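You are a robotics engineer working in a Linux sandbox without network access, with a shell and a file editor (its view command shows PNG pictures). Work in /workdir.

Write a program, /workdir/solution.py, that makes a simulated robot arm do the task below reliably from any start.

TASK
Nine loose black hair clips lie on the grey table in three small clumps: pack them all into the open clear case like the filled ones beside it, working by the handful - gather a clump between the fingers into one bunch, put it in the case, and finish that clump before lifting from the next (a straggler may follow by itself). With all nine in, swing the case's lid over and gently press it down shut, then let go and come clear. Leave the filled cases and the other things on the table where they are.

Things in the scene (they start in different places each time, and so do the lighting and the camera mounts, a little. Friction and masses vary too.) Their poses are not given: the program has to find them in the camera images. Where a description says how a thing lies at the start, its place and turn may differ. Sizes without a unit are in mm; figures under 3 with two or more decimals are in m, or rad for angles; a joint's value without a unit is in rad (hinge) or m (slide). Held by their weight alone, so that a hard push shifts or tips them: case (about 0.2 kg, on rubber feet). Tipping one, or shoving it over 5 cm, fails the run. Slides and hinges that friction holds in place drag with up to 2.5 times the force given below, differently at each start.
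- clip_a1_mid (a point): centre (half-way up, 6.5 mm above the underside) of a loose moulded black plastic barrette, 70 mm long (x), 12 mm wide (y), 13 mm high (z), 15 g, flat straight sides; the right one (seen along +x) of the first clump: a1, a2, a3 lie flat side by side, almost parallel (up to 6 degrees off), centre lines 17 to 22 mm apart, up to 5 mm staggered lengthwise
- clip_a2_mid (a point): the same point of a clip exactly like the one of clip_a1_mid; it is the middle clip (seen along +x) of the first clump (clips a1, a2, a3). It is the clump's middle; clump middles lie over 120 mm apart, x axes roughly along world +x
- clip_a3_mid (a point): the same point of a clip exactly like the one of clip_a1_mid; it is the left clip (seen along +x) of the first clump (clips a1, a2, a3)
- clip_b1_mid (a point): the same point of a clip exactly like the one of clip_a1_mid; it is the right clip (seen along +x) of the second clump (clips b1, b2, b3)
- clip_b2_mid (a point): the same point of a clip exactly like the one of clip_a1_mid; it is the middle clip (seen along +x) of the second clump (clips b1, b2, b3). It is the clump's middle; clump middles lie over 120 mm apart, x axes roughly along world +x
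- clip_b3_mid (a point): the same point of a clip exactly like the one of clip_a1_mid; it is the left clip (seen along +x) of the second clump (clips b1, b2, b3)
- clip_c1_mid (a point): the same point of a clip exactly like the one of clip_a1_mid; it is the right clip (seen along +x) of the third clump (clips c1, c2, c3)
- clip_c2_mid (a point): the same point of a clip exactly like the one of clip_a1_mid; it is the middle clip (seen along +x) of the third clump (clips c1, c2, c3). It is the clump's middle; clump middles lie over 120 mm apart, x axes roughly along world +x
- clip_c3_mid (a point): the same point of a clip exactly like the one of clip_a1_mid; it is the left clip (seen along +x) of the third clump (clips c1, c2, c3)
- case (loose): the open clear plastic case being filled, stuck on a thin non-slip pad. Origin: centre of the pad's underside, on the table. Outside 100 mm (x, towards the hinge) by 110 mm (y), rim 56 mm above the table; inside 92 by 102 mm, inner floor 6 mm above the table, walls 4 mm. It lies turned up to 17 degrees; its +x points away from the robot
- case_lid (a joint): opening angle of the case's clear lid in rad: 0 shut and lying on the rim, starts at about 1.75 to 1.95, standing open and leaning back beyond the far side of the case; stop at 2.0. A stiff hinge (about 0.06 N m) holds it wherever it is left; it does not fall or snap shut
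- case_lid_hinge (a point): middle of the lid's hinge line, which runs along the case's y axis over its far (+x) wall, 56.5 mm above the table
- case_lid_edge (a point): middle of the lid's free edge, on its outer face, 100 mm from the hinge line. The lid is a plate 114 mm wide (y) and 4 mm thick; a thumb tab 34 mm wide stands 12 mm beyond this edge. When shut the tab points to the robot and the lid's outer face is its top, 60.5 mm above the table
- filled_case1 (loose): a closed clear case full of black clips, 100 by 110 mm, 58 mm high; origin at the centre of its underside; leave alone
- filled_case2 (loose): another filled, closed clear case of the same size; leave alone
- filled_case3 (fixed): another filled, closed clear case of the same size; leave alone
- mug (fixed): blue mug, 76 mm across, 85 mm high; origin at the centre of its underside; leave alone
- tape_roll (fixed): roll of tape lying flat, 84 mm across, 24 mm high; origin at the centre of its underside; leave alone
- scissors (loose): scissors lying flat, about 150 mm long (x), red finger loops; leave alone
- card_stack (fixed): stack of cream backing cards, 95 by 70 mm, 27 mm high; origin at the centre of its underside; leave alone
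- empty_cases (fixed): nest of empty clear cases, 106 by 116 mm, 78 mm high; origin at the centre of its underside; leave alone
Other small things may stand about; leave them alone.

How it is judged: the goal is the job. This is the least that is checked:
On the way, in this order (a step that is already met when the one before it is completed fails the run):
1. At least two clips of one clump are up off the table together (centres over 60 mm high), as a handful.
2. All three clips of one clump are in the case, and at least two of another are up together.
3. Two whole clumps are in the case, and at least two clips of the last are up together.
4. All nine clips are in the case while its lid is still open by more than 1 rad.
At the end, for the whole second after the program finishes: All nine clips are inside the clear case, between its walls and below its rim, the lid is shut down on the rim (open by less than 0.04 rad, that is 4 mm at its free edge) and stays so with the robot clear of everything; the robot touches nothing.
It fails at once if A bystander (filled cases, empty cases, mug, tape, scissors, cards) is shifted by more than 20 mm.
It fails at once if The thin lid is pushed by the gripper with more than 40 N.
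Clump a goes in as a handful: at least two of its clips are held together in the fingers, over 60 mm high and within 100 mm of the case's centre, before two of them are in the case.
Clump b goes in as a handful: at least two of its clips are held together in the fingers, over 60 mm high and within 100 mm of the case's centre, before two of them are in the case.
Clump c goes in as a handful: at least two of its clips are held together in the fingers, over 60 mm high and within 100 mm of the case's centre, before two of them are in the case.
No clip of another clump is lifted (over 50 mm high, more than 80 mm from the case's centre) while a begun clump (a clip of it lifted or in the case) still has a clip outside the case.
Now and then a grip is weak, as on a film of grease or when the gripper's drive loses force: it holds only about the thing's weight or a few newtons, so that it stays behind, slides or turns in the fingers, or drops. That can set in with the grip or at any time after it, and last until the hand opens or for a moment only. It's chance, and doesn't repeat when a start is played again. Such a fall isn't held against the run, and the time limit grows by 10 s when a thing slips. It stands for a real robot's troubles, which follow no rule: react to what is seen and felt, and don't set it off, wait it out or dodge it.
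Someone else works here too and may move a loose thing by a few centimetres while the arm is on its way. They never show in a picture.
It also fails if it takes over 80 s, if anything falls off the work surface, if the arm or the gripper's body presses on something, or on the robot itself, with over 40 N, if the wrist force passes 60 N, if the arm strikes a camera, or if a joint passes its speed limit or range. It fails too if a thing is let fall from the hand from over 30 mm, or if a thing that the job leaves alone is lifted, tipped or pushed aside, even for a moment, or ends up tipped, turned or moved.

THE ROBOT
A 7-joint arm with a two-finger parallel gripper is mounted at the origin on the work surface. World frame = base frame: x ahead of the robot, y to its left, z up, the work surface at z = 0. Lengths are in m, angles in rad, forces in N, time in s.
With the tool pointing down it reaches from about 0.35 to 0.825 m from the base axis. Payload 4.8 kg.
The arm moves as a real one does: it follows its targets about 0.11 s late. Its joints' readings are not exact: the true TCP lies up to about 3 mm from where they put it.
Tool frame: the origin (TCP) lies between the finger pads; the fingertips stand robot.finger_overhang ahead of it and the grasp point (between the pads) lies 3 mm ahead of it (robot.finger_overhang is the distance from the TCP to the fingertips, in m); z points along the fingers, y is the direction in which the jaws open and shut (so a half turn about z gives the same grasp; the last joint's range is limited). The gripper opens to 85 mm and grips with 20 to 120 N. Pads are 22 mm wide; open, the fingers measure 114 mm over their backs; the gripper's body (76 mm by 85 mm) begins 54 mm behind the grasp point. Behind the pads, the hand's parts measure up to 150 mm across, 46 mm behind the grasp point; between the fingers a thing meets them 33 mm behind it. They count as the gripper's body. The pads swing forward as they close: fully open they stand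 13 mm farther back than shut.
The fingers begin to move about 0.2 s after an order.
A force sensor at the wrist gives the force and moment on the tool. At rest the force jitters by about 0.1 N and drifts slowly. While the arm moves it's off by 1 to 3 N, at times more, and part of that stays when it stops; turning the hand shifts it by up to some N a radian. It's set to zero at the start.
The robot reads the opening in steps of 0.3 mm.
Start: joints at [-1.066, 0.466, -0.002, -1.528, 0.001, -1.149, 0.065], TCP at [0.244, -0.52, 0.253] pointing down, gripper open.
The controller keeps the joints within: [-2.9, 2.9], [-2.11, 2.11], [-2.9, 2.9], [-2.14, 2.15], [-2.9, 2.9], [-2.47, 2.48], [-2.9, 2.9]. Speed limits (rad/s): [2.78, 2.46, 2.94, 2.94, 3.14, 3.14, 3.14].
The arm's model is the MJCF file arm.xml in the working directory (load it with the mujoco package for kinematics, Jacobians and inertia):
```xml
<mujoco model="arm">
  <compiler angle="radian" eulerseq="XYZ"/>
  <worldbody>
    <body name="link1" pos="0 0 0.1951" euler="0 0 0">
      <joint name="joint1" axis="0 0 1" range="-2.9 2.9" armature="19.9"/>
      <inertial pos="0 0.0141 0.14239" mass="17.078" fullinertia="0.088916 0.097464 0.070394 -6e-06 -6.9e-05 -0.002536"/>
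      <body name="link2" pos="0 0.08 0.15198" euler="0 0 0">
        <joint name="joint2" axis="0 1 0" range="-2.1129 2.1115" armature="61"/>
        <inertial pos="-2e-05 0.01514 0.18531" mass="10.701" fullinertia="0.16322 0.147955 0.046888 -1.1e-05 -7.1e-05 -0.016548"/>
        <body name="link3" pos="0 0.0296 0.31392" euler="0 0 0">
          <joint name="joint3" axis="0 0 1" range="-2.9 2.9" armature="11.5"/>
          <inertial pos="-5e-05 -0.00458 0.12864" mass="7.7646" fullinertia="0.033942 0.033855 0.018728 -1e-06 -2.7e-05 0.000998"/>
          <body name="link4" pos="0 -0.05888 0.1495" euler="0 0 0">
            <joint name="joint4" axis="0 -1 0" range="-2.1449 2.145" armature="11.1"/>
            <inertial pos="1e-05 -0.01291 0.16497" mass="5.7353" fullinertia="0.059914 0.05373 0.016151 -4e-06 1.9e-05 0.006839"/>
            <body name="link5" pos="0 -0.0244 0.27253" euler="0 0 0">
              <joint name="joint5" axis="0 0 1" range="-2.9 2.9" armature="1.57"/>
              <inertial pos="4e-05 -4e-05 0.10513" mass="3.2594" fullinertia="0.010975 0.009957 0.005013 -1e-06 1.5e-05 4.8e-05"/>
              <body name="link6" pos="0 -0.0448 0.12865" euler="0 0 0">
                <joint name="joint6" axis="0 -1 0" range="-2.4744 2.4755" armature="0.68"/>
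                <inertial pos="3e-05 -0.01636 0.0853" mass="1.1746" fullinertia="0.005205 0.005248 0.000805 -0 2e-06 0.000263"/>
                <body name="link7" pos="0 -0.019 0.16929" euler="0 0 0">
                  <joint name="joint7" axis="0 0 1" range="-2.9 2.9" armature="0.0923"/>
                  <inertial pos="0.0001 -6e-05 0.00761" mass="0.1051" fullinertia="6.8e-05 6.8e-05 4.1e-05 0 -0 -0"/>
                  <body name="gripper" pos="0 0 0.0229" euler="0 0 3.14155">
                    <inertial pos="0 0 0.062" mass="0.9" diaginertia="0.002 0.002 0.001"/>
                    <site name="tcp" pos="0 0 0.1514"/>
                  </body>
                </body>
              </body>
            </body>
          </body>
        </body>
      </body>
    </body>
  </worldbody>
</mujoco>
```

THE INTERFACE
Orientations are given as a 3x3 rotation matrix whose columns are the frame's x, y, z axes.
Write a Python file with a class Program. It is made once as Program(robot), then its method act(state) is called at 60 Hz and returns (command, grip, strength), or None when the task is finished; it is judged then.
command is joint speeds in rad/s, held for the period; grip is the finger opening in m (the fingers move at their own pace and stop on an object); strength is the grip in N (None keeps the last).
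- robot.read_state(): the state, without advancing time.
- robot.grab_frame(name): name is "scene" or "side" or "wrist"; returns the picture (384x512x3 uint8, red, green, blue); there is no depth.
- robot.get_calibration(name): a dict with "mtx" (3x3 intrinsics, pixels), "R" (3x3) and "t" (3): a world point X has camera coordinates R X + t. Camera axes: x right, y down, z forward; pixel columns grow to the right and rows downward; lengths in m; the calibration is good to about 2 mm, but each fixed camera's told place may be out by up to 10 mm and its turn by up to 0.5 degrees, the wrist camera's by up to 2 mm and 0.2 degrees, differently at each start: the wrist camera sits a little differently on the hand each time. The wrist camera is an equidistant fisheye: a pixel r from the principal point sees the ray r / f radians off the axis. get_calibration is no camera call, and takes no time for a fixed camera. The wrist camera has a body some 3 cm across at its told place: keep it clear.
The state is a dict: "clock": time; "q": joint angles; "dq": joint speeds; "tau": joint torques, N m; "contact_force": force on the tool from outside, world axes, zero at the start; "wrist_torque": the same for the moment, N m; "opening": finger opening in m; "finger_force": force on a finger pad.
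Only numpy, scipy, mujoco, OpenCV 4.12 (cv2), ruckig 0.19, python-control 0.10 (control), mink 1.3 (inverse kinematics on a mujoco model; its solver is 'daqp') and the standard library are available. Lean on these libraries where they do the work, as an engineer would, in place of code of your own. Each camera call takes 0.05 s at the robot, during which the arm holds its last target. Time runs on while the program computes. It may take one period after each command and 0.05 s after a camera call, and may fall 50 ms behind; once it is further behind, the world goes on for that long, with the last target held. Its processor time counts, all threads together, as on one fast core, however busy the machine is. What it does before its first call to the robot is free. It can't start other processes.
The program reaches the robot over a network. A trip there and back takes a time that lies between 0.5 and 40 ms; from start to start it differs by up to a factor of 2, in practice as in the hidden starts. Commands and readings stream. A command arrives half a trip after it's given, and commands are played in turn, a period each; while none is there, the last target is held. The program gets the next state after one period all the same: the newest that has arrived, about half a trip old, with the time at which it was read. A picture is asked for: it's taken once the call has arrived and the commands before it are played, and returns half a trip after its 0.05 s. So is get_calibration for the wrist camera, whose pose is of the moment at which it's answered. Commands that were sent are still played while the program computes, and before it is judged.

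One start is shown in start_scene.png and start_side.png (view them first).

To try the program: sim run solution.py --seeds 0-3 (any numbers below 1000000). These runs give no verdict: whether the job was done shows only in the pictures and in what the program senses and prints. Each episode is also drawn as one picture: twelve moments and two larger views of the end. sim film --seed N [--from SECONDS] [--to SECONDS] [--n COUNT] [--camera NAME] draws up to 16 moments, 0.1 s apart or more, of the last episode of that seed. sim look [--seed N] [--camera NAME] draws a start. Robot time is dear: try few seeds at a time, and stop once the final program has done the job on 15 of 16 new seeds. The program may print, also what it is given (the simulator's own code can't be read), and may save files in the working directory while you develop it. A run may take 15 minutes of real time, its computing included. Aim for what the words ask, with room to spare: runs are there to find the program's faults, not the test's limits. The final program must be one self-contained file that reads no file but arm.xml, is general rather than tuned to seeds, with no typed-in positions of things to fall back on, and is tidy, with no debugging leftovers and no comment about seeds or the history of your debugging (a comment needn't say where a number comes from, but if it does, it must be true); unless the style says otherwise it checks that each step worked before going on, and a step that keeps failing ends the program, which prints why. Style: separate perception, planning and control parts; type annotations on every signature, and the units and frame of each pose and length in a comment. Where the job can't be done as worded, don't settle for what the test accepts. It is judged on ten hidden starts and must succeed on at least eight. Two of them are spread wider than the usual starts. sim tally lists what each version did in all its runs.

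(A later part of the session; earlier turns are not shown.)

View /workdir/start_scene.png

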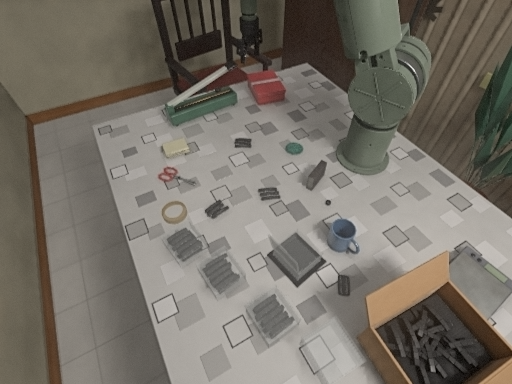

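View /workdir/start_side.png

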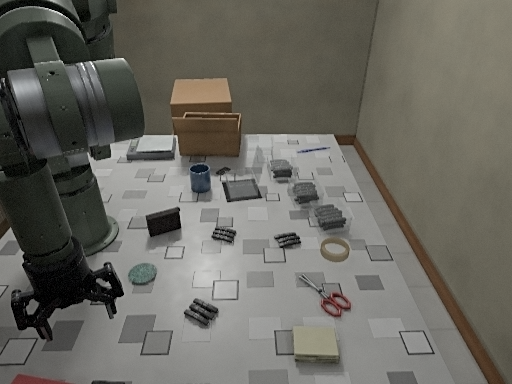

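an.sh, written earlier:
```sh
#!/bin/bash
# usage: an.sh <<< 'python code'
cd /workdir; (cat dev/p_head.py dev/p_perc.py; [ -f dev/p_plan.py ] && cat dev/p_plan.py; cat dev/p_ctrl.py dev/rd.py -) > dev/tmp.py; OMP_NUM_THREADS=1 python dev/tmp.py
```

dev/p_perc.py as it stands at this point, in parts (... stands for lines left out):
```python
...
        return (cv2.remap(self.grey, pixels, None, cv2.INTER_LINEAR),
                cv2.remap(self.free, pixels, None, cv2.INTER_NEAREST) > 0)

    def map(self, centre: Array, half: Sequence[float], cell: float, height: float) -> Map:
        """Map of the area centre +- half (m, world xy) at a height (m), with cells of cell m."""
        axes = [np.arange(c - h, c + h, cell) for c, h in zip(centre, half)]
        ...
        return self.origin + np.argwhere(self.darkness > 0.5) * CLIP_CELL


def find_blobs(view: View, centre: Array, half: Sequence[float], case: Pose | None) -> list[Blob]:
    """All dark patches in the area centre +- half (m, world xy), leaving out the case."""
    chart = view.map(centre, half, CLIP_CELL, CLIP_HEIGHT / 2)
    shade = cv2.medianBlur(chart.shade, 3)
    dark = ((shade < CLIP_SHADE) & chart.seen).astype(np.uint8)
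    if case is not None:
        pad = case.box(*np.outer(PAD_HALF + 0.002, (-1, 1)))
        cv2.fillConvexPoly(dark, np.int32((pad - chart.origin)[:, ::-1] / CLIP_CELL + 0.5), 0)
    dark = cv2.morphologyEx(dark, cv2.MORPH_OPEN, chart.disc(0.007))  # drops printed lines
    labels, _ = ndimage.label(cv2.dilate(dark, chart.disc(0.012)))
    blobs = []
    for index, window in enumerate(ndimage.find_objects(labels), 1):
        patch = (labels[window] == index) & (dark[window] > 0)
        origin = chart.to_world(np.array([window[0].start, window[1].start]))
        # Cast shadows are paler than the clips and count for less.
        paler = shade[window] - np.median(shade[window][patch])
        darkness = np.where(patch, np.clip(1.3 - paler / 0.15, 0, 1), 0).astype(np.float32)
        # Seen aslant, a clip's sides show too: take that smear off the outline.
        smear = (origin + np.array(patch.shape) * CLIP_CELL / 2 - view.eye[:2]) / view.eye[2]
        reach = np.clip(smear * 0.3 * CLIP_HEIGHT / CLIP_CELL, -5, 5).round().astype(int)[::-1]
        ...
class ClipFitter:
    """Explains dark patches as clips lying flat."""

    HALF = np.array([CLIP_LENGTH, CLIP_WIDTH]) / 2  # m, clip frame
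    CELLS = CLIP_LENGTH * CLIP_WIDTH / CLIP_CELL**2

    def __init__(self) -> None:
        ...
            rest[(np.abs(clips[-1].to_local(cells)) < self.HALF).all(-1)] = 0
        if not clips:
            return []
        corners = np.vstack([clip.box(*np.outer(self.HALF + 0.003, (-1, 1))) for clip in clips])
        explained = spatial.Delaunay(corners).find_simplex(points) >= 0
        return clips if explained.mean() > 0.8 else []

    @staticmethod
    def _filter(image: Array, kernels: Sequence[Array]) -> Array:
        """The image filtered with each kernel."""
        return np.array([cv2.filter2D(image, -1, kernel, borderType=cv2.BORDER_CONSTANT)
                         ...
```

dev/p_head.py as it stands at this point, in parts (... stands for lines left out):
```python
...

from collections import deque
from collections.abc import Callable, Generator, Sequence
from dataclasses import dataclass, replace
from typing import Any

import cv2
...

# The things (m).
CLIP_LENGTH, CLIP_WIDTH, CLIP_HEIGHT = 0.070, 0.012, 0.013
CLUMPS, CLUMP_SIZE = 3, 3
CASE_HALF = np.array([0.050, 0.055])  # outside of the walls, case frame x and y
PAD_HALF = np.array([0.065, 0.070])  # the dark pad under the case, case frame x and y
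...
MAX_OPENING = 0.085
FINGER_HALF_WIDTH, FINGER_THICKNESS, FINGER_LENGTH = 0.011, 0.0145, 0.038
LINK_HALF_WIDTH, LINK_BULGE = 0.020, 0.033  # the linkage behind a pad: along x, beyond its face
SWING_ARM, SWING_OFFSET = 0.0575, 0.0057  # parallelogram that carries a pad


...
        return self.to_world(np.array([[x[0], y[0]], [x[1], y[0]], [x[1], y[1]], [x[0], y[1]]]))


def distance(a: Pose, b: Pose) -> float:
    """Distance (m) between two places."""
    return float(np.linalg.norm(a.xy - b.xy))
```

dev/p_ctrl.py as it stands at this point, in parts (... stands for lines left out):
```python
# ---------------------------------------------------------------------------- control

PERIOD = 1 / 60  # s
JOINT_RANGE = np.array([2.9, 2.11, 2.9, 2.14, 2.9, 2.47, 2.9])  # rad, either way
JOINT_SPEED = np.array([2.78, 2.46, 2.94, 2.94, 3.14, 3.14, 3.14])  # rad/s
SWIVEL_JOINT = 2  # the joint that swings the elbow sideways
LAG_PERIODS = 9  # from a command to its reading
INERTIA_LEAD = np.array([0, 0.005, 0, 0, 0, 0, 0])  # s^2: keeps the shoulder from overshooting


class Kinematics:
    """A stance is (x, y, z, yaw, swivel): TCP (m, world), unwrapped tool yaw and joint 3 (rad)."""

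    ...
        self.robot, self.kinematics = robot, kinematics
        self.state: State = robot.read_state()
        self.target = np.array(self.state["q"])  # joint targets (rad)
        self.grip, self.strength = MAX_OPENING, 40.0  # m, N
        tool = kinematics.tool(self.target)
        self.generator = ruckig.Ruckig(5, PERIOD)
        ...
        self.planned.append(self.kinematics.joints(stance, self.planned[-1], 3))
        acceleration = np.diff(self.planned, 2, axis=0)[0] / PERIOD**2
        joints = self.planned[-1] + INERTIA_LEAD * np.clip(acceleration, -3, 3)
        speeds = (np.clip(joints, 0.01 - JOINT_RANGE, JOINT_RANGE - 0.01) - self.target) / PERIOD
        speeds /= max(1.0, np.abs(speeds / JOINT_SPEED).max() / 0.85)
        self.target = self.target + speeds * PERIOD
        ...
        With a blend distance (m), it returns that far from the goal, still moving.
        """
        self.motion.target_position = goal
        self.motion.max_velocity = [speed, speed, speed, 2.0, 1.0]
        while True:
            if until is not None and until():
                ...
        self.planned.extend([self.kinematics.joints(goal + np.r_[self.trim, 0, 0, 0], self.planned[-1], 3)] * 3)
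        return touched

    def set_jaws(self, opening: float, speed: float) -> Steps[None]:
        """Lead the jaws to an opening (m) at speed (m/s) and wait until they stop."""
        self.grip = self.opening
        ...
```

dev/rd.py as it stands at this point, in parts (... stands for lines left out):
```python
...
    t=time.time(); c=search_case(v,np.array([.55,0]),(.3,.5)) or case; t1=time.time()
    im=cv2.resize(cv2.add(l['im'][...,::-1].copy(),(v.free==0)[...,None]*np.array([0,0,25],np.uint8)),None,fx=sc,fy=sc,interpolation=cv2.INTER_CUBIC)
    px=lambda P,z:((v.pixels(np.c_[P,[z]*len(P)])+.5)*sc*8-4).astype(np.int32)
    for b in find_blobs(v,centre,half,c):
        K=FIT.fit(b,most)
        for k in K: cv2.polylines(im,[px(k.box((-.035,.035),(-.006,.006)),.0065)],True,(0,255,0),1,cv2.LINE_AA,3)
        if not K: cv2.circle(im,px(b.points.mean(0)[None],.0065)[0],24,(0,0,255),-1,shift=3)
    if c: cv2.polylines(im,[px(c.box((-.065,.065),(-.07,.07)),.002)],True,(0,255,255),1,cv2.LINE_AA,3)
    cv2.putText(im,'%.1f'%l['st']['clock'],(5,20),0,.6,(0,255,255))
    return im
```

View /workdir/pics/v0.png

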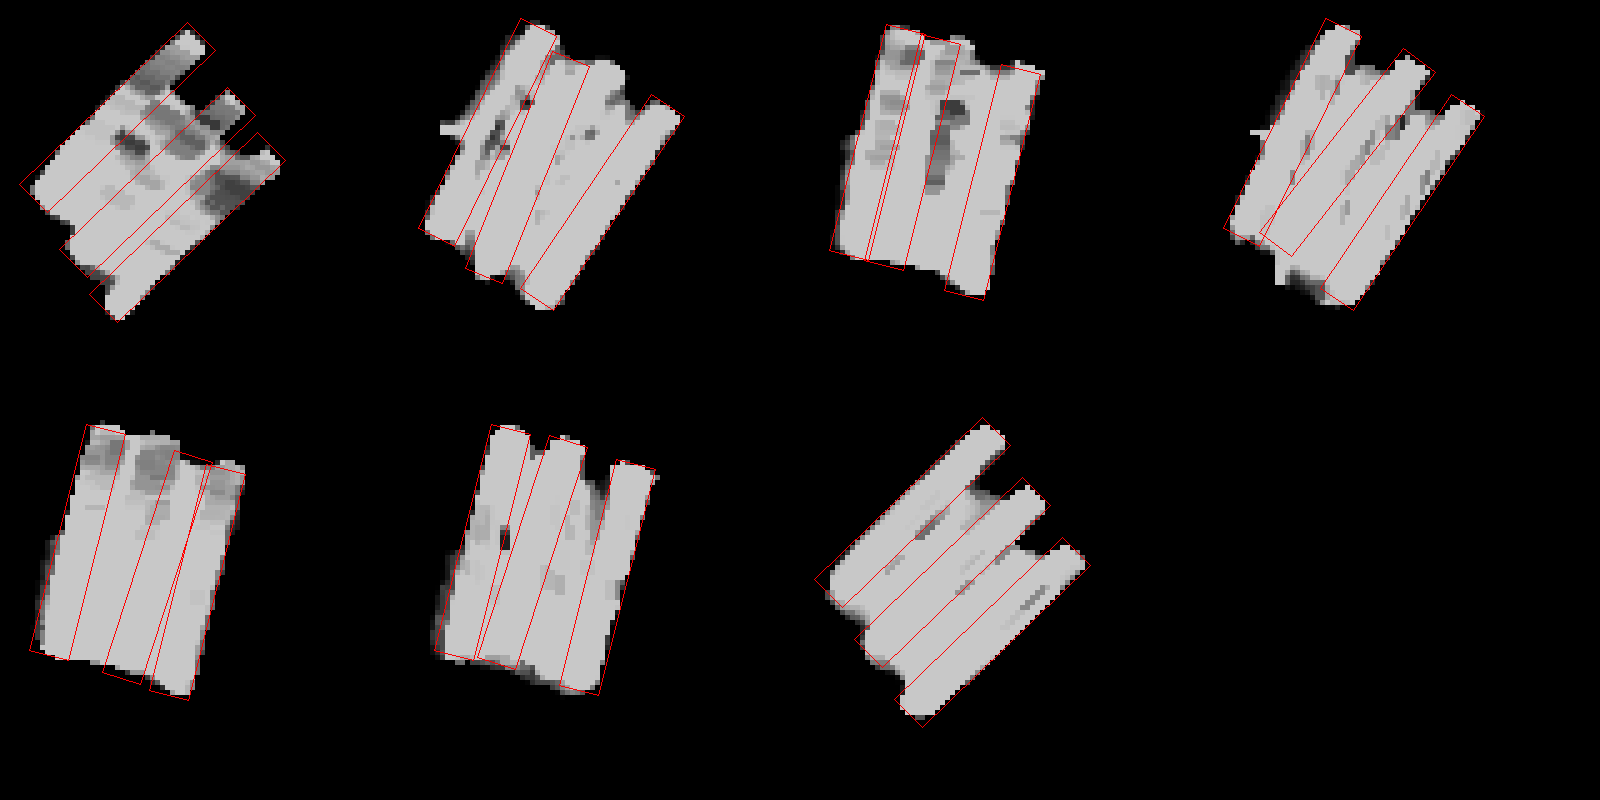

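```bash
cd /workdir && python - <<'E'
s=open('dev/p_perc.py').read()
s=s.replace('''def find_blobs(view: View, centre: Array, half: Sequence[float], case: Pose | None) -> list[Blob]:
    """All dark patches in the area centre +- half (m, world xy), leaving out the case."""''','''def find_blobs(view: View, centre: Array, half: Sequence[float],
               ignored: Sequence[Array]) -> list[Blob]:
    """Dark patches in the area centre +- half, outside the ignored points' hulls (m, world xy)."""''')
s=s.replace('''    if case is not None:
        pad = case.box(*np.outer(PAD_HALF + 0.002, (-1, 1)))
        cv2.fillConvexPoly(dark, np.int32((pad - chart.origin)[:, ::-1] / CLIP_CELL + 0.5), 0)
''','''    for outline in ignored:
        cells = np.round((outline - chart.origin)[:, ::-1] / CLIP_CELL).astype(np.int32)
        cv2.fillConvexPoly(dark, cv2.convexHull(cells), 0)
''')
s=s.replace('''        # Cast shadows are paler than the clips and count for less.
        paler = shade[window] - np.median(shade[window][patch])
        darkness = np.where(patch, np.clip(1.3 - paler / 0.15, 0, 1), 0).astype(np.float32)
''','''        # Cast shadows are paler than the clips and count for less; small highlights don't.
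        paler = shade[window] - np.median(shade[window][patch])
        darkness = (patch * np.clip(1.4 - paler / 0.15, 0, 1)).astype(np.float32)
        darkness = patch * cv2.morphologyEx(darkness, cv2.MORPH_CLOSE, chart.disc(0.010))
''')
s=s.replace("explained.mean() > 0.8 ","explained.mean() > 0.85 ")
s=s.replace("clip.box(*np.outer(self.HALF + 0.003, (-1, 1)))","clip.corners(CLIP_HALF + 0.003)").replace("self.HALF","CLIP_HALF").replace("    HALF = np.array([CLIP_LENGTH, CLIP_WIDTH]) / 2  # m, clip frame\n","")
s=s.replace('''    def map(self''','''    def shows(self, clip: Pose) -> bool:
        """Whether a clip lying there (world frame) would be in full sight."""
        return bool(self.sample(clip.corners(CLIP_HALF + 0.006)[None], CLIP_HEIGHT / 2)[1].all())

    def map(self''')
s+='''def held_ends(view: View, opening: float, count: int) -> Array:
    """Tool x (m) of both ends of each clip in the fingers, were it level; one row per clip."""
    along = np.arange(0.018, 0.056, 0.0005)
    table = np.percentile(view.grey[view.free > 0], 60)
    ends = np.zeros((count, 2))
    for index in range(count):
        across = ((index + 0.5) / count - 0.5) * opening + np.linspace(-0.003, 0.003, 7)
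        for column, side in enumerate((-1, 1)):
            points = np.stack(np.meshgrid(side * along, across, view.tip - 0.003), -1)[:, :, 0]
            grey = cv2.remap(view.grey, view.pixels(view.from_tool(points)), None, cv2.INTER_LINEAR)
            profile = ndimage.median_filter(np.median(grey, axis=0) / table, 7)
            # The end is where it gets brighter for good.
            beyond = ndimage.uniform_filter1d(profile, 9, origin=-4)
            within = ndimage.uniform_filter1d(profile, 9, origin=4)
            ends[index, column] = side * along[np.argmax(beyond - within)]
    return ends


'''
open('dev/p_perc.py','w').write(s)

s=open('dev/p_head.py').read()
a=s.index('    def box('); b=s.index('def distance')
s=s[:a]+'''    def corners(self, half: Array) -> Array:
        """World corners (m) of the rectangle +-half (m) of this frame."""
        return self.to_world(np.array([[-1, -1], [1, -1], [1, 1], [-1, 1]]) * half)

    def cloud(self, half: Array) -> Array:
        """World points (m) that fill the rectangle +-half (m) of this frame, up to 4 mm apart."""
        axes = [np.linspace(-size, size, int(size / 0.002) + 2) for size in half]
        return self.to_world(np.dstack(np.meshgrid(*axes)).reshape(-1, 2))

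    def shifted(self, x: float, y: float) -> Pose:
        """The pose moved by x, y (m) in its own frame."""
        return Pose(self.to_world((x, y)), self.yaw)


'''+s[b:]
s=s.replace("CLUMPS, CLUMP_SIZE","CLIP_HALF = np.array([CLIP_LENGTH, CLIP_WIDTH]) / 2  # clip frame x and y\nCLUMPS, CLUMP_SIZE").replace("from typing","from itertools import combinations, product\nfrom typing").replace("dataclass, replace","dataclass")
s=s.replace("SWING_ARM,","CAMERA_OFFSET, CAMERA_RADIUS = np.array([0.079, -0.022]), 0.025  # x and y; with room to spare\nSWING_ARM,",1)
open('dev/p_head.py','w').write(s)

s=open('dev/p_ctrl.py').read()
a=s.index('class Kinematics'); b=s.index('class Arm')
kin=s[a:b]; s=s[:a]+s[b:]
a=s.index('    def sink'); b=s.index('    def set_jaws')
s=s[:a]+'''    def halt(self) -> Steps[None]:
        """Brake to a stop."""
        self.motion.control_interface = ruckig.ControlInterface.Velocity
        yield from self.move(self.stance)
        self.motion.control_interface = ruckig.ControlInterface.Position

    def sink(self, lowest: float, speed: float, force: float) -> Steps[float | None]:
        """Sink at speed (m/s) until the TCP reads lowest (m, world z) or meets a force (N).

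        Returns the TCP's z (m) where it met the force, and eases off; None if it met none.
        """
        baseline = self.state["contact_force"][2]

        def pushed() -> bool:
            """Whether something carries the tool."""
            return bool(self.state["contact_force"][2] - baseline > force)

        def finished() -> bool:
            """Whether to stop, given that the arm runs on a little."""
            return pushed() or self.tcp[2] < lowest + 0.08 * speed

        goal = self.stance
        goal[2] = lowest - 0.01
        yield from self.move(goal, speed, until=finished)
        contact = float(self.tcp[2]) if pushed() else None
        goal[2] = lowest if contact is None else contact + 0.0015
        self.motion.current_position = goal
        self.motion.current_velocity = self.motion.current_acceleration = [0.0] * 5
        goal[:2] += self.trim
        self.planned.extend([self.kinematics.joints(goal, self.planned[-1], 3)] * 3)
        return contact

'''+s[b:]
s=s.replace("[speed, speed, speed, 2.0, 1.0]","[speed, speed, speed, 2.4, 1.0]").replace("0.01 - JOINT_RANGE, JOINT_RANGE - 0.01","0.025 - JOINT_RANGE, JOINT_RANGE - 0.025").replace("MAX_OPENING, 40.0","MAX_OPENING, 22.0")
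s=s.replace('''JOINT_RANGE = np.array([2.9, 2.11, 2.9, 2.14, 2.9, 2.47, 2.9])  # rad, either way\n''','').replace("SWIVEL_JOINT = 2  # the joint that swings the elbow sideways\n","")
open('dev/p_ctrl.py','w').write(s)

open('dev/p_plan.py','w').write('''# ---------------------------------------------------------------------------- planning

JOINT_RANGE = np.array([2.9, 2.11, 2.9, 2.14, 2.9, 2.47, 2.9])  # rad, either way
SWIVEL_JOINT = 2  # the joint that swings the elbow sideways
MAX_STAGGER = 0.014  # m: clips shifted lengthwise by more than this don't fit the case
MAX_SPLAY = 0.45  # rad: clips this far off the jaws' line are straightened by closing them
RELEASE_GAP = 0.005  # m, by which the jaws open to let go


'''+kin.rstrip()+'''

    def attitude(self, points: Array, yaws: Sequence[float], now: Array) -> Array:
        """Yaw and swivel (rad), nearest to the stance now, that reach all points (m, world).

        The yaw is one of yaws, give or take whole turns.
        """
        options = product([yaw + turns * 2 * np.pi for yaw in yaws for turns in (-1, 0, 1)],
                          (0.0, 0.25, -0.25, 0.5, -0.5, 0.75, -0.75, -1.0, -1.25))
        options = sorted((option for option in options if abs(option[0]) < 4.5),
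                         key=lambda o: abs(o[0] - now[3]) + abs(o[1] - now[4]) + 1.5 * abs(o[1]))
        for option in options:
            if all(self.spare_range(np.r_[point, option]) > 0.06 for point in points):
                return np.array(option)
        raise Failure(f"the arm cannot reach {np.round(points[0], 3)}")


@dataclass(frozen=True, eq=False)
class Grasp:
    """Jaws set about some clips."""

    pose: Pose  # between the pads, x along the clips; world frame
    opening: float  # m
    clips: list[Pose]  # world frame
    centre: Pose  # middle of the bunch that they will make; world frame


def overlaps(points: Array, pose: Pose, half: Sequence[float]) -> bool:
    """Whether any world point (m) is in the rectangle +-half (m) of the pose's frame."""
    return bool((np.abs(pose.to_local(points)) < half).all(-1).any())


def clouds(clips: Sequence[Pose]) -> Array:
    """World points (m) that fill the clips."""
    return np.vstack([np.empty((0, 2))] + [clip.cloud(CLIP_HALF) for clip in clips])


def bunch_of(clips: Sequence[Pose]) -> tuple[Pose, float] | None:
    """Middle (world) and width (m) of clips that one squeeze makes a neat bunch; else None."""
    mean = middle(clips)
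    along = mean.to_local(np.array([clip.xy for clip in clips]))[:, 0]
    splay = max(abs(axis_difference(clip.yaw, mean.yaw)) for clip in clips)
    if np.ptp(along) > MAX_STAGGER or splay > MAX_SPLAY:
        return None
    points = mean.to_local(clouds(clips))
    across = points[np.abs(points[:, 0]) < FINGER_HALF_WIDTH + 0.003, 1]
    return (mean.shifted((along.max() + along.min()) / 2, (across.max() + across.min()) / 2),
            float(np.ptp(across)))


def subsets(clips: Sequence[Pose]) -> list[list[Pose]]:
    """All non-empty selections of the clips, the largest first."""
    return [list(some) for size in range(len(clips), 0, -1) for some in combinations(clips, size)]


class GraspPlanner:
    """Finds room for the hand among the things on the table."""

    def __init__(self, case: Pose, obstacles: Array) -> None:
        """case: world frame; obstacles: world points (m) of things not to be touched."""
        self.walls = case.cloud(CASE_HALF)
        self.lid = case.shifted(HINGE[0] + 0.025, 0).cloud(np.array([0.025, LID_HALF_WIDTH]))
        self.obstacles = np.vstack([obstacles, self.walls])

    def yaws(self, pose: Pose, opening: float) -> list[float]:
        """Tool yaws (rad) at which the hand, down at pose (world), clears the case and its lid."""
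        if (overlaps(self.walls, pose, (LINK_HALF_WIDTH + 0.004, opening / 2 + LINK_BULGE + 0.004))
                or overlaps(self.lid, pose, (0.045, 0.078))):
            return []
        return [yaw for yaw in (pose.yaw, pose.yaw + np.pi) if not overlaps(
            self.lid, Pose(pose.xy, yaw).shifted(CAMERA_OFFSET[0], -CAMERA_OFFSET[1]),
            (CAMERA_RADIUS, CAMERA_RADIUS))]

    def _room(self, pose: Pose, opening: float, others: Array) -> bool:
        """Whether the jaws can come down at pose and shut, clear of the points others (world)."""
        half = (FINGER_HALF_WIDTH + 0.003, opening / 2 + FINGER_THICKNESS + 0.002)
        return not overlaps(others, pose, half) and bool(self.yaws(pose, opening))

    def grasp(self, clips: Sequence[Pose], loose: Sequence[Pose]) -> Grasp | None:
        """The widest, most central grasp that takes just these of the loose clips (world)."""
        bunch = bunch_of(clips)
        if bunch is None:
            return None
        centre, width = bunch
        others = np.vstack([self.obstacles, clouds([clip for clip in loose if clip not in clips])])
        reach = CLIP_HALF[0] + FINGER_HALF_WIDTH - 0.008  # the pads hold 8 mm at least
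        for offset in (0.0, 0.01, -0.01, 0.02, -0.02, 0.03, -0.03, 0.037, -0.037):
            pose = centre.shifted(offset, 0)
            if any(abs(clip.to_local(pose.xy)[0]) > reach for clip in clips):
                continue
            for clearance in (0.016, 0.008, 0.004):
                opening = min(width + 2 * clearance, MAX_OPENING)
                if opening > width + 0.007 and self._room(pose, opening, others):
                    return Grasp(pose, opening, list(clips), centre)
        return None

    def best_grasp(self, loose: Sequence[Pose]) -> Grasp | None:
        """A grasp of all loose clips (world), else of some that can be laid beside the rest."""
        grasps = [grasp for some in subsets(loose) if (grasp := self.grasp(some, loose))]
        for grasp in grasps:
            rest = [clip for clip in loose if clip not in grasp.clips]
            if not rest or self.spot_beside(rest, len(grasp.clips)):
                return grasp
        return grasps[0] if grasps else None

    def _fits(self, spot: Pose, count: int, loose: Sequence[Pose]) -> bool:
        """Whether count clips can be laid at spot (world), wherever the fingers hold them."""
        opening = count * CLIP_WIDTH + RELEASE_GAP
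        others = np.vstack([self.obstacles, clouds(loose)])
        return all(self._room(spot.shifted(x, 0), opening, others) for x in (-0.03, 0.0, 0.03))

    def spot_beside(self, loose: Sequence[Pose], count: int) -> Pose | None:
        """Where (world) count clips can be laid so that one grasp takes them with loose ones."""
        for some in subsets(loose):
            if (bunch := bunch_of(some)) is None:
                continue
            for gap, side in product((0.020, 0.024, 0.028), (1, -1)):
                spot = bunch[0].shifted(0, side * (gap + (bunch[1] + count * CLIP_WIDTH) / 2))
                laid = side_by_side(spot, count)
                grasp = self.grasp(some + laid, [*loose, *laid])
                if grasp and distance(grasp.pose, grasp.centre) < 0.001 and self._fits(spot, count, loose):
                    return spot
        return None

    def clear_spot(self, near: Pose, loose: Sequence[Pose]) -> Pose | None:
        """A place (world) close to near with room for a whole clump and the open jaws."""
        for x, y in sorted(product((0.0, 0.04, -0.04), repeat=2), key=np.linalg.norm):
            if self._fits(near.shifted(x, y), 2 * CLUMP_SIZE, loose):
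                return near.shifted(x, y)
        return None


def side_by_side(centre: Pose, count: int) -> list[Pose]:
    """The clips (world) of a tight bunch."""
    return [centre.shifted(0, (index - (count - 1) / 2) * CLIP_WIDTH) for index in range(count)]


def lid_path() -> Array:
    """Fingertip waypoints (m; case frame x and z) that swing the lid from its stop to nearly shut.

    The fingertips slide towards the hinge as they push, so that friction holds the case down.
    """
    behind = HINGE[0] - LID_REACH * np.cos(LID_STOP) + LID_THICKNESS + 0.012
    angles, radii = np.linspace(np.pi / 2, 0.14, 9), np.linspace(0.086, 0.072, 9)
    arc = (HINGE + radii[:, None] * np.c_[-np.cos(angles), np.sin(angles)]
           + LID_THICKNESS * np.c_[np.sin(angles), np.cos(angles)])
    return np.vstack([[behind, arc[0, 1] + 0.002], arc]) + (FINGER_HALF_WIDTH, 0)


''')
E
cat > dev/p_task.py <<'E'
# ---------------------------------------------------------------------------- task

# Heights (m) of the shut fingertips above the table.
GRASP_HEIGHT, HOVER_HEIGHT, CARRY_HEIGHT = 0.0015, 0.080, 0.085
OVER_LID_HEIGHT, SEARCH_HEIGHT, SURVEY_HEIGHT = 0.190, 0.250, 0.390
SURVEY_PLACES = ((0.58, -0.05), (0.52, 0.20), (0.55, -0.28))  # TCP xy (m, world)
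WORKSPACE_CENTRE, WORKSPACE_HALF = np.array([0.56, 0.0]), (0.28, 0.52)  # m, world xy
ENTRY = (0.0, -0.135)  # m, case frame: beside the case, where a handful waits for a look


class Slip(Exception):
    """Clips have left the fingers or shifted in them."""


class Packer:
    """The job, step by step."""

    def __init__(self, arm: Arm, fitter: ClipFitter) -> None:
        self.arm, self.fitter = arm, fitter
        self.overhang: float = arm.robot.finger_overhang  # m, TCP to shut fingertips
        self.table: float | None = None  # the table's z (m) by the joints' readings, once felt
        self.case: Pose  # world frame
        self.waiting: list[list[Pose]] = []  # clumps not yet begun, world frame
        self.clutter = np.empty((0, 2))  # world points (m) of other dark things
        self.loose: list[Pose] = []  # the begun clump's clips on the table, world frame
        self.outside = 0  # how many of the begun clump's clips are not in the case
        self.layers = 0  # clumps in the case
        self.tidy = True  # no clip has fallen into the case
        self.held_opening = 0.0  # m, the jaws' opening when they closed on the clips

    def run(self) -> Steps[None]:
        """Do the whole job."""
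        yield from self.survey()
        while self.waiting:
            self.waiting.sort(key=lambda clump: distance(middle(clump), self.case))
            yield from self.pack(self.waiting.pop(0))
            self.layers += 1
        yield from self.shut_lid()
        self.report("all clips are packed and the lid is shut")

    def report(self, message: str) -> None:
        """Print a line of progress."""
        print(f"{self.arm.state['clock']:5.1f} s: {message}")

    # Places.

    def level(self, height: float) -> float:
        """The TCP's z (m, world) with the shut fingertips at a height (m) above the table."""
        return (self.table or 0.0) + height + self.overhang

    def at_height(self, height: float) -> Array:
        """The present stance with the shut fingertips at a height (m) above the table."""
        stance = self.arm.stance
        stance[2] = self.level(height)
        return stance

    def stance_over(self, pose: Pose, height: float, yaws: Sequence[float]) -> Array:
        """A stance at a height (m) over pose (world) from which the hand can go down to it."""
        points = np.array([[*pose.xy, self.level(h)] for h in (height, -0.013)])
        return np.r_[points[0], self.arm.kinematics.attitude(points, yaws, self.arm.stance)]

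    def planner(self) -> GraspPlanner:
        """A grasp planner for the table as last seen."""
        return GraspPlanner(self.case, np.vstack([self.clutter, *map(clouds, self.waiting)]))

    # Looking.

    def look_from(self, xy: Sequence[float], height: float, yaw: float) -> Steps[View]:
        """Rise to a height (m) over xy (m, world) and take a picture at a tool yaw (rad)."""
        point = np.array([*xy, self.level(height)])
        if self.arm.stance[2] < self.level(OVER_LID_HEIGHT):
            yield from self.arm.move(self.at_height(OVER_LID_HEIGHT + 0.03), blend=0.04)
        attitude = self.arm.kinematics.attitude(point[None], [yaw], self.arm.stance)
        yield from self.arm.move(np.r_[point, attitude], speed=0.6)
        return (yield from self.arm.look())

    def survey(self) -> Steps[None]:
        """Find the case and the clumps from high above."""
        case, clumps, blobs = None, [], []
        for place in SURVEY_PLACES:
            view = yield from self.look_from(place, SURVEY_HEIGHT, 0.0)
            case = case or search_case(view, WORKSPACE_CENTRE, WORKSPACE_HALF)
            ignored = [case.corners(PAD_HALF + 0.004)] if case else []
            for blob in find_blobs(view, WORKSPACE_CENTRE, WORKSPACE_HALF, ignored):
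                blobs.append(blob.points)
                clips = self.fitter.fit_clump(blob)
                if clips and all(distance(middle(clips), middle(c)) > 0.06 for c in clumps):
                    clumps.append(clips)
            if case and len(clumps) >= CLUMPS:
                break
        else:
            raise Failure(f"found {len(clumps)} clumps and {'a' if case else 'no'} case")
        # Should something else pass for a clump, the real ones are those closest together.
        clumps = min(combinations(clumps, CLUMPS), key=lambda some: sum(
            distance(middle(a), middle(b)) for a, b in combinations(some, 2)))
        self.case, self.waiting = case, list(clumps)
        self.clutter = np.vstack([self.clutter] + [
            points for points in blobs
            if all(np.linalg.norm(points.mean(0) - middle(c).xy) > 0.05 for c in clumps)
            and not overlaps(points.mean(0), case, PAD_HALF)])
        self.report(f"case at {case.xy.round(3)}, clumps at "
                    + ", ".join(str(middle(clump).xy.round(3)) for clump in clumps))

    def update_case(self, view: View) -> float:
        """Take the case's pose from a picture; returns how far (m) it was off."""
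        case = track_case(view, self.case)
        if case is None:
            raise Failure("lost sight of the case")
        error, self.case = distance(case, self.case), case
        return error

    def clips_in(self, view: View, centre: Array, radius: float) -> list[Pose]:
        """The begun clump's clips (world) within about radius (m) of centre (m, world xy)."""
        ignored = [self.case.corners(PAD_HALF + 0.003)]
        ignored += [np.vstack([clip.corners(CLIP_HALF + 0.005) for clip in clump])
                    for clump in self.waiting]
        clutter = spatial.KDTree(np.vstack([self.clutter, self.case.xy]))
        ranked = []
        for blob in find_blobs(view, centre, (radius + 0.05,) * 2, ignored):
            if np.mean(clutter.query(blob.points)[0] < 0.012) > 0.5:
                continue
            # A third clip in one patch may be just the shadow between two.
            ranked += [(index > 1, float(np.linalg.norm(clip.xy - centre)), clip)
                       for index, clip in enumerate(self.fitter.fit(blob, self.outside))]
        ranked.sort(key=lambda entry: entry[:2])
        return [clip for _, offset, clip in ranked if offset < radius][:self.outside]

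    def search(self, place: Array) -> Steps[None]:
        """Find the begun clump's clips, which fell or were lost near place (m, world xy)."""
        yaw = self.arm.stance[3]
        near_case = overlaps(place, self.case, CASE_HALF + 0.02)
        self.loose = []
        for xy, height, heading, radius in (
                (Pose(place, yaw).to_world((-0.04, 0)), SEARCH_HEIGHT, yaw, 0.16),
                (SURVEY_PLACES[0], SURVEY_HEIGHT, 0.0, 0.35)):
            view = yield from self.look_from(xy, height, heading)
            self.case = track_case(view, self.case) or self.case
            self.loose = max(self.loose, self.clips_in(view, place, radius), key=len)
            if len(self.loose) == self.outside:
                return
            if near_case:
                self.report(f"{self.outside - len(self.loose)} of the clips fell into the case")
                self.outside, self.tidy = len(self.loose), False
                return
        raise Failure(f"cannot find {self.outside - len(self.loose)} of the clips")

    # Clips.

    def pack(self, clump: list[Pose]) -> Steps[None]:
        """Bring one clump (world frame) into the case, all of it in one handful."""
        self.loose, self.outside = clump, CLUMP_SIZE
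        for _ in range(8):
            grasp = yield from self.aim()
            if grasp is not None and (yield from self.pick(grasp)):
                try:
                    if not self.loose and distance(grasp.pose, grasp.centre) < 0.001:
                        yield from self.deliver(grasp)
                    else:
                        yield from self.regroup(grasp, middle(clump))
                except Slip as slip:
                    self.report(str(slip))
                    yield from self.recover(grasp)
            if not self.outside:
                return
        raise Failure("a clump does not get into the case, however often it is tried")

    def aim(self) -> Steps[Grasp | None]:
        """Hover over the best grasp and confirm it in a close picture; None if none is left."""
        searched = False
        for _ in range(5):
            planner = self.planner()
            grasp = planner.best_grasp(self.loose)
            pose = grasp.pose if grasp else middle(self.loose)
            yaws = planner.yaws(pose, grasp.opening if grasp else MAX_OPENING)
            if not yaws:
                break
            self.arm.grip = MAX_OPENING
            yield from self.travel(self.stance_over(pose, HOVER_HEIGHT, yaws))
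            view = yield from self.arm.look()
            seen = self.clips_in(view, pose.xy, 0.10)
            seen += [clip for clip in self.loose
                     if (not view.shows(clip) or distance(clip, pose) > 0.095)
                     and all(distance(clip, other) > 0.010 for other in seen)]
            if len(seen) >= self.outside:
                self.loose = seen[:self.outside]
                grasp = planner.best_grasp(self.loose)
            elif not searched:
                searched = True
                yield from self.search(pose.xy)
                if not self.outside:
                    return None
                continue
            if (grasp and distance(grasp.pose, pose) < 0.015
                    and abs(axis_difference(grasp.pose.yaw, pose.yaw)) < 0.25):
                return grasp
        raise Failure("the clips lie where the fingers find no room")

    def travel(self, goal: Array, until: Callable[[], bool] | None = None) -> Steps[bool]:
        """Move to a stance, round the case's side; True if cut short by the condition."""
        route = [goal]
        if overlaps(self.arm.stance[:2], self.case, (0.10, 0.11)):
            way_out = self.arm.stance
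            way_out[:2] = self.case.to_world(ENTRY)
            route.insert(0, way_out)
        for stance in route:
            if (yield from self.arm.move(stance, blend=0.0 if stance is goal else 0.06, until=until)):
                return True
        return False

    def pick(self, grasp: Grasp) -> Steps[bool]:
        """Gather the clips and hold them on the table; False, back at hover, if that failed."""
        self.arm.grip = grasp.opening
        stance = self.at_height(GRASP_HEIGHT + 0.006)
        stance[:2] = grasp.pose.xy
        stance[3] += axis_difference(grasp.pose.yaw, stance[3])
        if grasp.opening < MAX_OPENING:
            stance[2] = self.level(0.03)
            yield from self.arm.move(stance, speed=0.2)
            yield from self.arm.settle()
            stance[2] = self.level(GRASP_HEIGHT + 0.006)
        yield from self.arm.move(stance, speed=0.16)
        if self.table is None:
            yield from self.feel_table()
        elif (yield from self.arm.sink(self.level(GRASP_HEIGHT), 0.02, 5.0)) is not None:
            self.report("a finger landed on something")
            yield from self.arm.move(self.at_height(HOVER_HEIGHT), speed=0.3)
            return False
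        yield from self.arm.set_jaws(0.0, speed=0.1)
        count, self.held_opening = len(grasp.clips), self.arm.opening
        if (-0.004 < self.held_opening - count * CLIP_WIDTH < 0.004
                and self.arm.state["finger_force"] > 0.5 * self.arm.strength):
            self.loose = [clip for clip in self.loose if clip not in grasp.clips]
            return True
        self.report(f"poor grip on {count} clips: jaws at {self.held_opening * 1000:.0f} mm, "
                    f"{self.arm.state['finger_force']:.0f} N")
        yield from self.let_go(HOVER_HEIGHT)
        return False

    def feel_table(self) -> Steps[None]:
        """Learn the table's height by touching it with the open fingers; end at grasp height."""
        touch = self.overhang - pad_setback(self.arm.opening)  # the TCP's z (m) by the model
        early = yield from self.arm.sink(touch + 0.005, 0.025, 5.0)
        contact = None if early else (yield from self.arm.sink(touch - 0.005, 0.004, 2.5))
        if contact is None:
            raise Failure("the table is not felt where it should be")
        self.table = contact - touch
        yield from self.arm.move(self.at_height(GRASP_HEIGHT), speed=0.05)

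    def let_go(self, height: float) -> Steps[None]:
        """Open the jaws a little and rise to a height (m)."""
        yield from self.arm.set_jaws(min(self.arm.opening + RELEASE_GAP, MAX_OPENING), speed=0.1)
        yield from self.arm.move(self.at_height(height), speed=0.25)

    def slipping(self) -> bool:
        """Whether the jaws have closed further since they took the clips."""
        return self.arm.opening < self.held_opening - 0.005

    def carry(self, goal: Array, speed: float = 0.5, blend: float = 0.0) -> Steps[None]:
        """Move to a stance with clips in the hand, watching the grip."""
        if (yield from self.arm.move(goal, speed, blend, self.slipping)):
            raise Slip("clips slipped from the fingers")

    def case_stances(self, offset: float) -> Array:
        """Stances beside, above and inside the case for a bunch at tool x = offset (m).

        The camera faces the robot, because on the far side it would strike the lid.
        """
        pile = CASE_FLOOR + self.layers * CLIP_HEIGHT
        points = np.array([[*self.case.to_world(xy), self.level(height)] for xy, height in (
            (ENTRY, CARRY_HEIGHT), ((offset, 0), CARRY_HEIGHT),
            ((offset, 0), pile + GRASP_HEIGHT + 0.003))])
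        attitude = self.arm.kinematics.attitude(points, [self.case.yaw + np.pi], self.arm.stance)
        return np.hstack([points, np.tile(attitude, (3, 1))])

    def deliver(self, grasp: Grasp) -> Steps[None]:
        """Carry the handful to the case and lay it on the pile."""
        entry = self.case_stances(0.0)[0]
        yield from self.carry(self.at_height(CARRY_HEIGHT), speed=0.3, blend=0.025)
        yield from self.carry(entry)
        view = yield from self.arm.look(holding=True)
        self.update_case(view)
        ends = held_ends(view, self.arm.opening, len(grasp.clips))
        print("   ends", (ends * 1000).round().tolist())
        offset = 0.0
        for _ in range(3):
            yield from self.carry(self.case_stances(offset)[1], speed=0.3)
            if self.update_case((yield from self.arm.look(holding=True))) < 0.008:
                break
        else:
            raise Failure("the case does not stay put")
        yield from self.lay_in_case(self.case_stances(offset)[2])
        self.outside = 0
        self.report(f"clump {self.layers + 1} is in the case")

    def lay_in_case(self, stance: Array) -> Steps[None]:
        """Lower the held clips to a stance in the case, or onto what is in the way, and let go."""
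        near = stance.copy()
        near[2] += 0.006 if self.tidy else 0.020
        yield from self.carry(near, speed=0.1)
        if (yield from self.arm.sink(stance[2], 0.02 if self.tidy else 0.006, 3.0)) is not None:
            self.report("the pile in the case is higher than it should be")
            self.tidy = False
        yield from self.let_go(CARRY_HEIGHT)

    def regroup(self, grasp: Grasp, home: Pose) -> Steps[None]:
        """Lay the held clips beside the loose ones, or else in the clear near home (world)."""
        planner, count = self.planner(), len(grasp.clips)
        spot = planner.spot_beside(self.loose, count) or planner.clear_spot(home, self.loose)
        if spot is None:
            raise Failure("there is no room to gather the clips")
        self.report(f"moving {count} of the clips to {spot.xy.round(3)}")
        offset = Pose(self.arm.stance[:2], self.arm.stance[3]).to_local(grasp.centre.xy)[0]
        height = 0.035 if distance(spot, grasp.pose) < 0.1 and distance(spot, self.case) > 0.2 else CARRY_HEIGHT
        goal = self.stance_over(spot, height, planner.yaws(spot, self.held_opening))
        goal[:2] = Pose(spot.xy, goal[3]).to_world((-offset, 0))
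        yield from self.carry(self.at_height(height), speed=0.3, blend=0.012)
        yield from self.carry(goal)
        yield from self.carry(self.at_height(GRASP_HEIGHT + 0.009), speed=0.12)
        yield from self.arm.sink(self.level(GRASP_HEIGHT + 0.003), 0.02, 3.0)
        yield from self.let_go(HOVER_HEIGHT)
        self.loose += side_by_side(spot, count)

    def recover(self, grasp: Grasp) -> Steps[None]:
        """After a slip: put down what is still held and find all the clips again."""
        place = self.arm.tcp[:2]
        yield from self.arm.halt()
        yield from self.arm.set_jaws(0.0, speed=1.0)
        if self.arm.opening > CLIP_WIDTH / 2:
            self.held_opening = 0.0
            if overlaps(place, self.case, CASE_HALF / 2):
                self.tidy = False
                yield from self.lay_in_case(self.case_stances(0.0)[2])
            else:
                yaws = self.planner().yaws(grasp.pose, grasp.opening)
                height = self.arm.stance[2] - self.level(0.0)
                yield from self.travel(self.stance_over(grasp.pose, height, yaws))
                yield from self.arm.move(self.at_height(min(height, CLIP_HEIGHT + 0.006)), speed=0.15)
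                yield from self.let_go(HOVER_HEIGHT)
                place = (place + grasp.pose.xy) / 2
        yield from self.search(place)

    # The lid.

    def shut_lid(self) -> Steps[None]:
        """Swing the lid over with the shut fingertips, press it onto the rim and come clear."""
        path = lid_path()
        shut = HINGE[1] + LID_THICKNESS  # m above the table
        for _ in range(3):
            self.arm.grip = 0.0
            yield from self.arm.move(self.at_height(OVER_LID_HEIGHT))
            self.update_case((yield from self.arm.look()))
            points = np.array([[*self.case.to_world((x, 0)), self.level(z)]
                               for x, z in [(path[0, 0], OVER_LID_HEIGHT), *path]])
            attitude = self.arm.kinematics.attitude(points, [self.case.yaw + np.pi], self.arm.stance)
            yield from self.arm.move(np.r_[points[0], attitude], blend=0.015)
            yield from self.arm.move(np.r_[points[1], attitude], speed=0.2, blend=0.004)
            baseline = self.arm.state["contact_force"]

            def blocked() -> bool:
                """Whether the lid resists by far more than its hinge does."""
                return bool(np.linalg.norm(self.arm.state["contact_force"] - baseline) > 10.0)

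            for point in points[2:-1]:
                if (yield from self.arm.move(np.r_[point, attitude], 0.07, 0.009, blocked)):
                    break
            else:
                yield from self.arm.move(np.r_[points[-1], attitude], 0.05, until=blocked)
            contact = self.arm.tcp[2] if blocked() else None
            contact = contact or (yield from self.arm.sink(self.level(shut + 0.004), 0.015, 5.0))
            contact = contact or (yield from self.arm.sink(self.level(shut - 0.004), 0.004, 5.0))
            yield from self.arm.move(self.at_height(OVER_LID_HEIGHT), speed=0.3)
            if contact is None:
                self.report("the fingers missed the lid")
                continue
            gap = contact - self.level(shut)
            self.report(f"the lid came to rest {gap * 1000:.1f} mm above its shut height")
            if gap < 0.002:
                yield from self.arm.settle()
                return
        raise Failure("the lid does not shut")


class Program:
    """Runs the job one control period at a time."""

    def __init__(self, robot: Any) -> None:
        fitter, kinematics = ClipFitter(), Kinematics()
        self.arm = Arm(robot, kinematics)
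        self.steps = self._job(Packer(self.arm, fitter))

    def _job(self, packer: Packer) -> Steps[None]:
        """The job; if a step keeps failing, say why and stop."""
        try:
            yield from packer.run()
        except Failure as failure:
            packer.report(f"giving up: {failure}")
            yield from self.arm.halt()

    def act(self, state: State) -> tuple[Array, float, float] | None:
        """Joint speeds (rad/s), jaw opening (m) and grip (N) for one period; None when done."""
        self.arm.state = state
        speeds = next(self.steps, None)
        return None if speeds is None else (speeds, float(self.arm.grip), self.arm.strength)
E
python - <<'E'
s=open('dev/p_perc.py').read()
s=s.replace('''    @staticmethod
    def _filter''','''    def fit_clump(self, blob: Blob) -> list[Pose]:
        """The clips (world frame) of a patch that is one whole clump; else none."""
        if len(blob.points) < 0.7 * CLUMP_SIZE * self.CELLS:
            return []
        clips = self.fit(blob, CLUMP_SIZE)
        if len(clips) < CLUMP_SIZE:
            return []
        width = np.ptp(middle(clips).to_local(np.array([clip.xy for clip in clips]))[:, 1])
        return clips if width > 0.028 else []

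    @staticmethod
    def _filter''')
open('dev/p_perc.py','w').write(s)
s=open('dev/rd.py').read()
s=s.replace("find_blobs(v,centre,half,c)","find_blobs(v,centre,half,[c.corners(PAD_HALF+.003)] if c else [])").replace("k.box((-.035,.035),(-.006,.006))","k.corners(CLIP_HALF)").replace("c.box((-.065,.065),(-.07,.07))","c.corners(PAD_HALF)")
open('dev/rd.py','w').write(s)
E
cat > dev/b.sh <<'E'
#!/bin/bash
cd /workdir; cat dev/p_head.py dev/p_perc.py dev/p_plan.py dev/p_ctrl.py dev/p_task.py > solution.py; cat solution.py $1 dev/log.py > dev/run.py
E
chmod +x dev/b.sh; dev/b.sh; sim run dev/run.py --seeds 3-4
```

```text
seed 3: ran (40.55 s, 1.14 s of it while the program computed)
  peaks (forces smoothed over 0.04 s; joint_speed as a share of its limit): {'wrist_N': 48.17, 'joint_speed': 0.66}; upsets: ['case was moved 25 mm at 3.3 s']
  printed:
    data/log_0.4511.pkl
      1.6 s: case at [0.526 0.144], clumps at [ 0.521 -0.069], [ 0.54  -0.201], [ 0.648 -0.148]
       ends [[-41.0, 41.0], [-40.0, 37.0], [-38.0, 39.0]]
     14.0 s: clump 1 is in the case
       ends [[-48.0, 35.0], [-37.0, 37.0], [-39.0, 35.0]]
     23.0 s: clump 2 is in the case
       ends [[-46.0, 36.0], [-33.0, 40.0], [-33.0, 41.0]]
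     31.9 s: clump 3 is in the case
     39.1 s: the lid came to rest 0.7 mm above its shut height
     39.2 s: all clips are packed and the lid is shut
seed 4: ran (41.23 s, 0.8 s of it while the program computed)
  peaks (forces smoothed over 0.04 s; joint_speed as a share of its limit): {'wrist_N': 46.69, 'joint_speed': 0.61}
  printed:
    data/log_0.4041.pkl
      1.6 s: case at [0.412 0.113], clumps at [ 0.46  -0.038], [ 0.542 -0.225], [ 0.648 -0.014]
       ends [[-29.0, 44.0], [-36.0, 40.0], [-34.0, 42.0]]
     14.0 s: clump 1 is in the case
       ends [[-21.0, 35.0], [-34.0, 39.0], [-34.0, 39.0]]
     23.1 s: clump 2 is in the case
       ends [[-44.0, 39.0], [-37.0, 35.0], [-39.0, 33.0]]
     32.6 s: clump 3 is in the case
     39.8 s: the lid came to rest 0.5 mm above its shut height
     39.9 s: all clips are packed and the lid is shut
seed 3 drawn, picture: /workdir/pics/film_7_3.png
seed 4 drawn, picture: /workdir/pics/film_7_4.png
2 run
```

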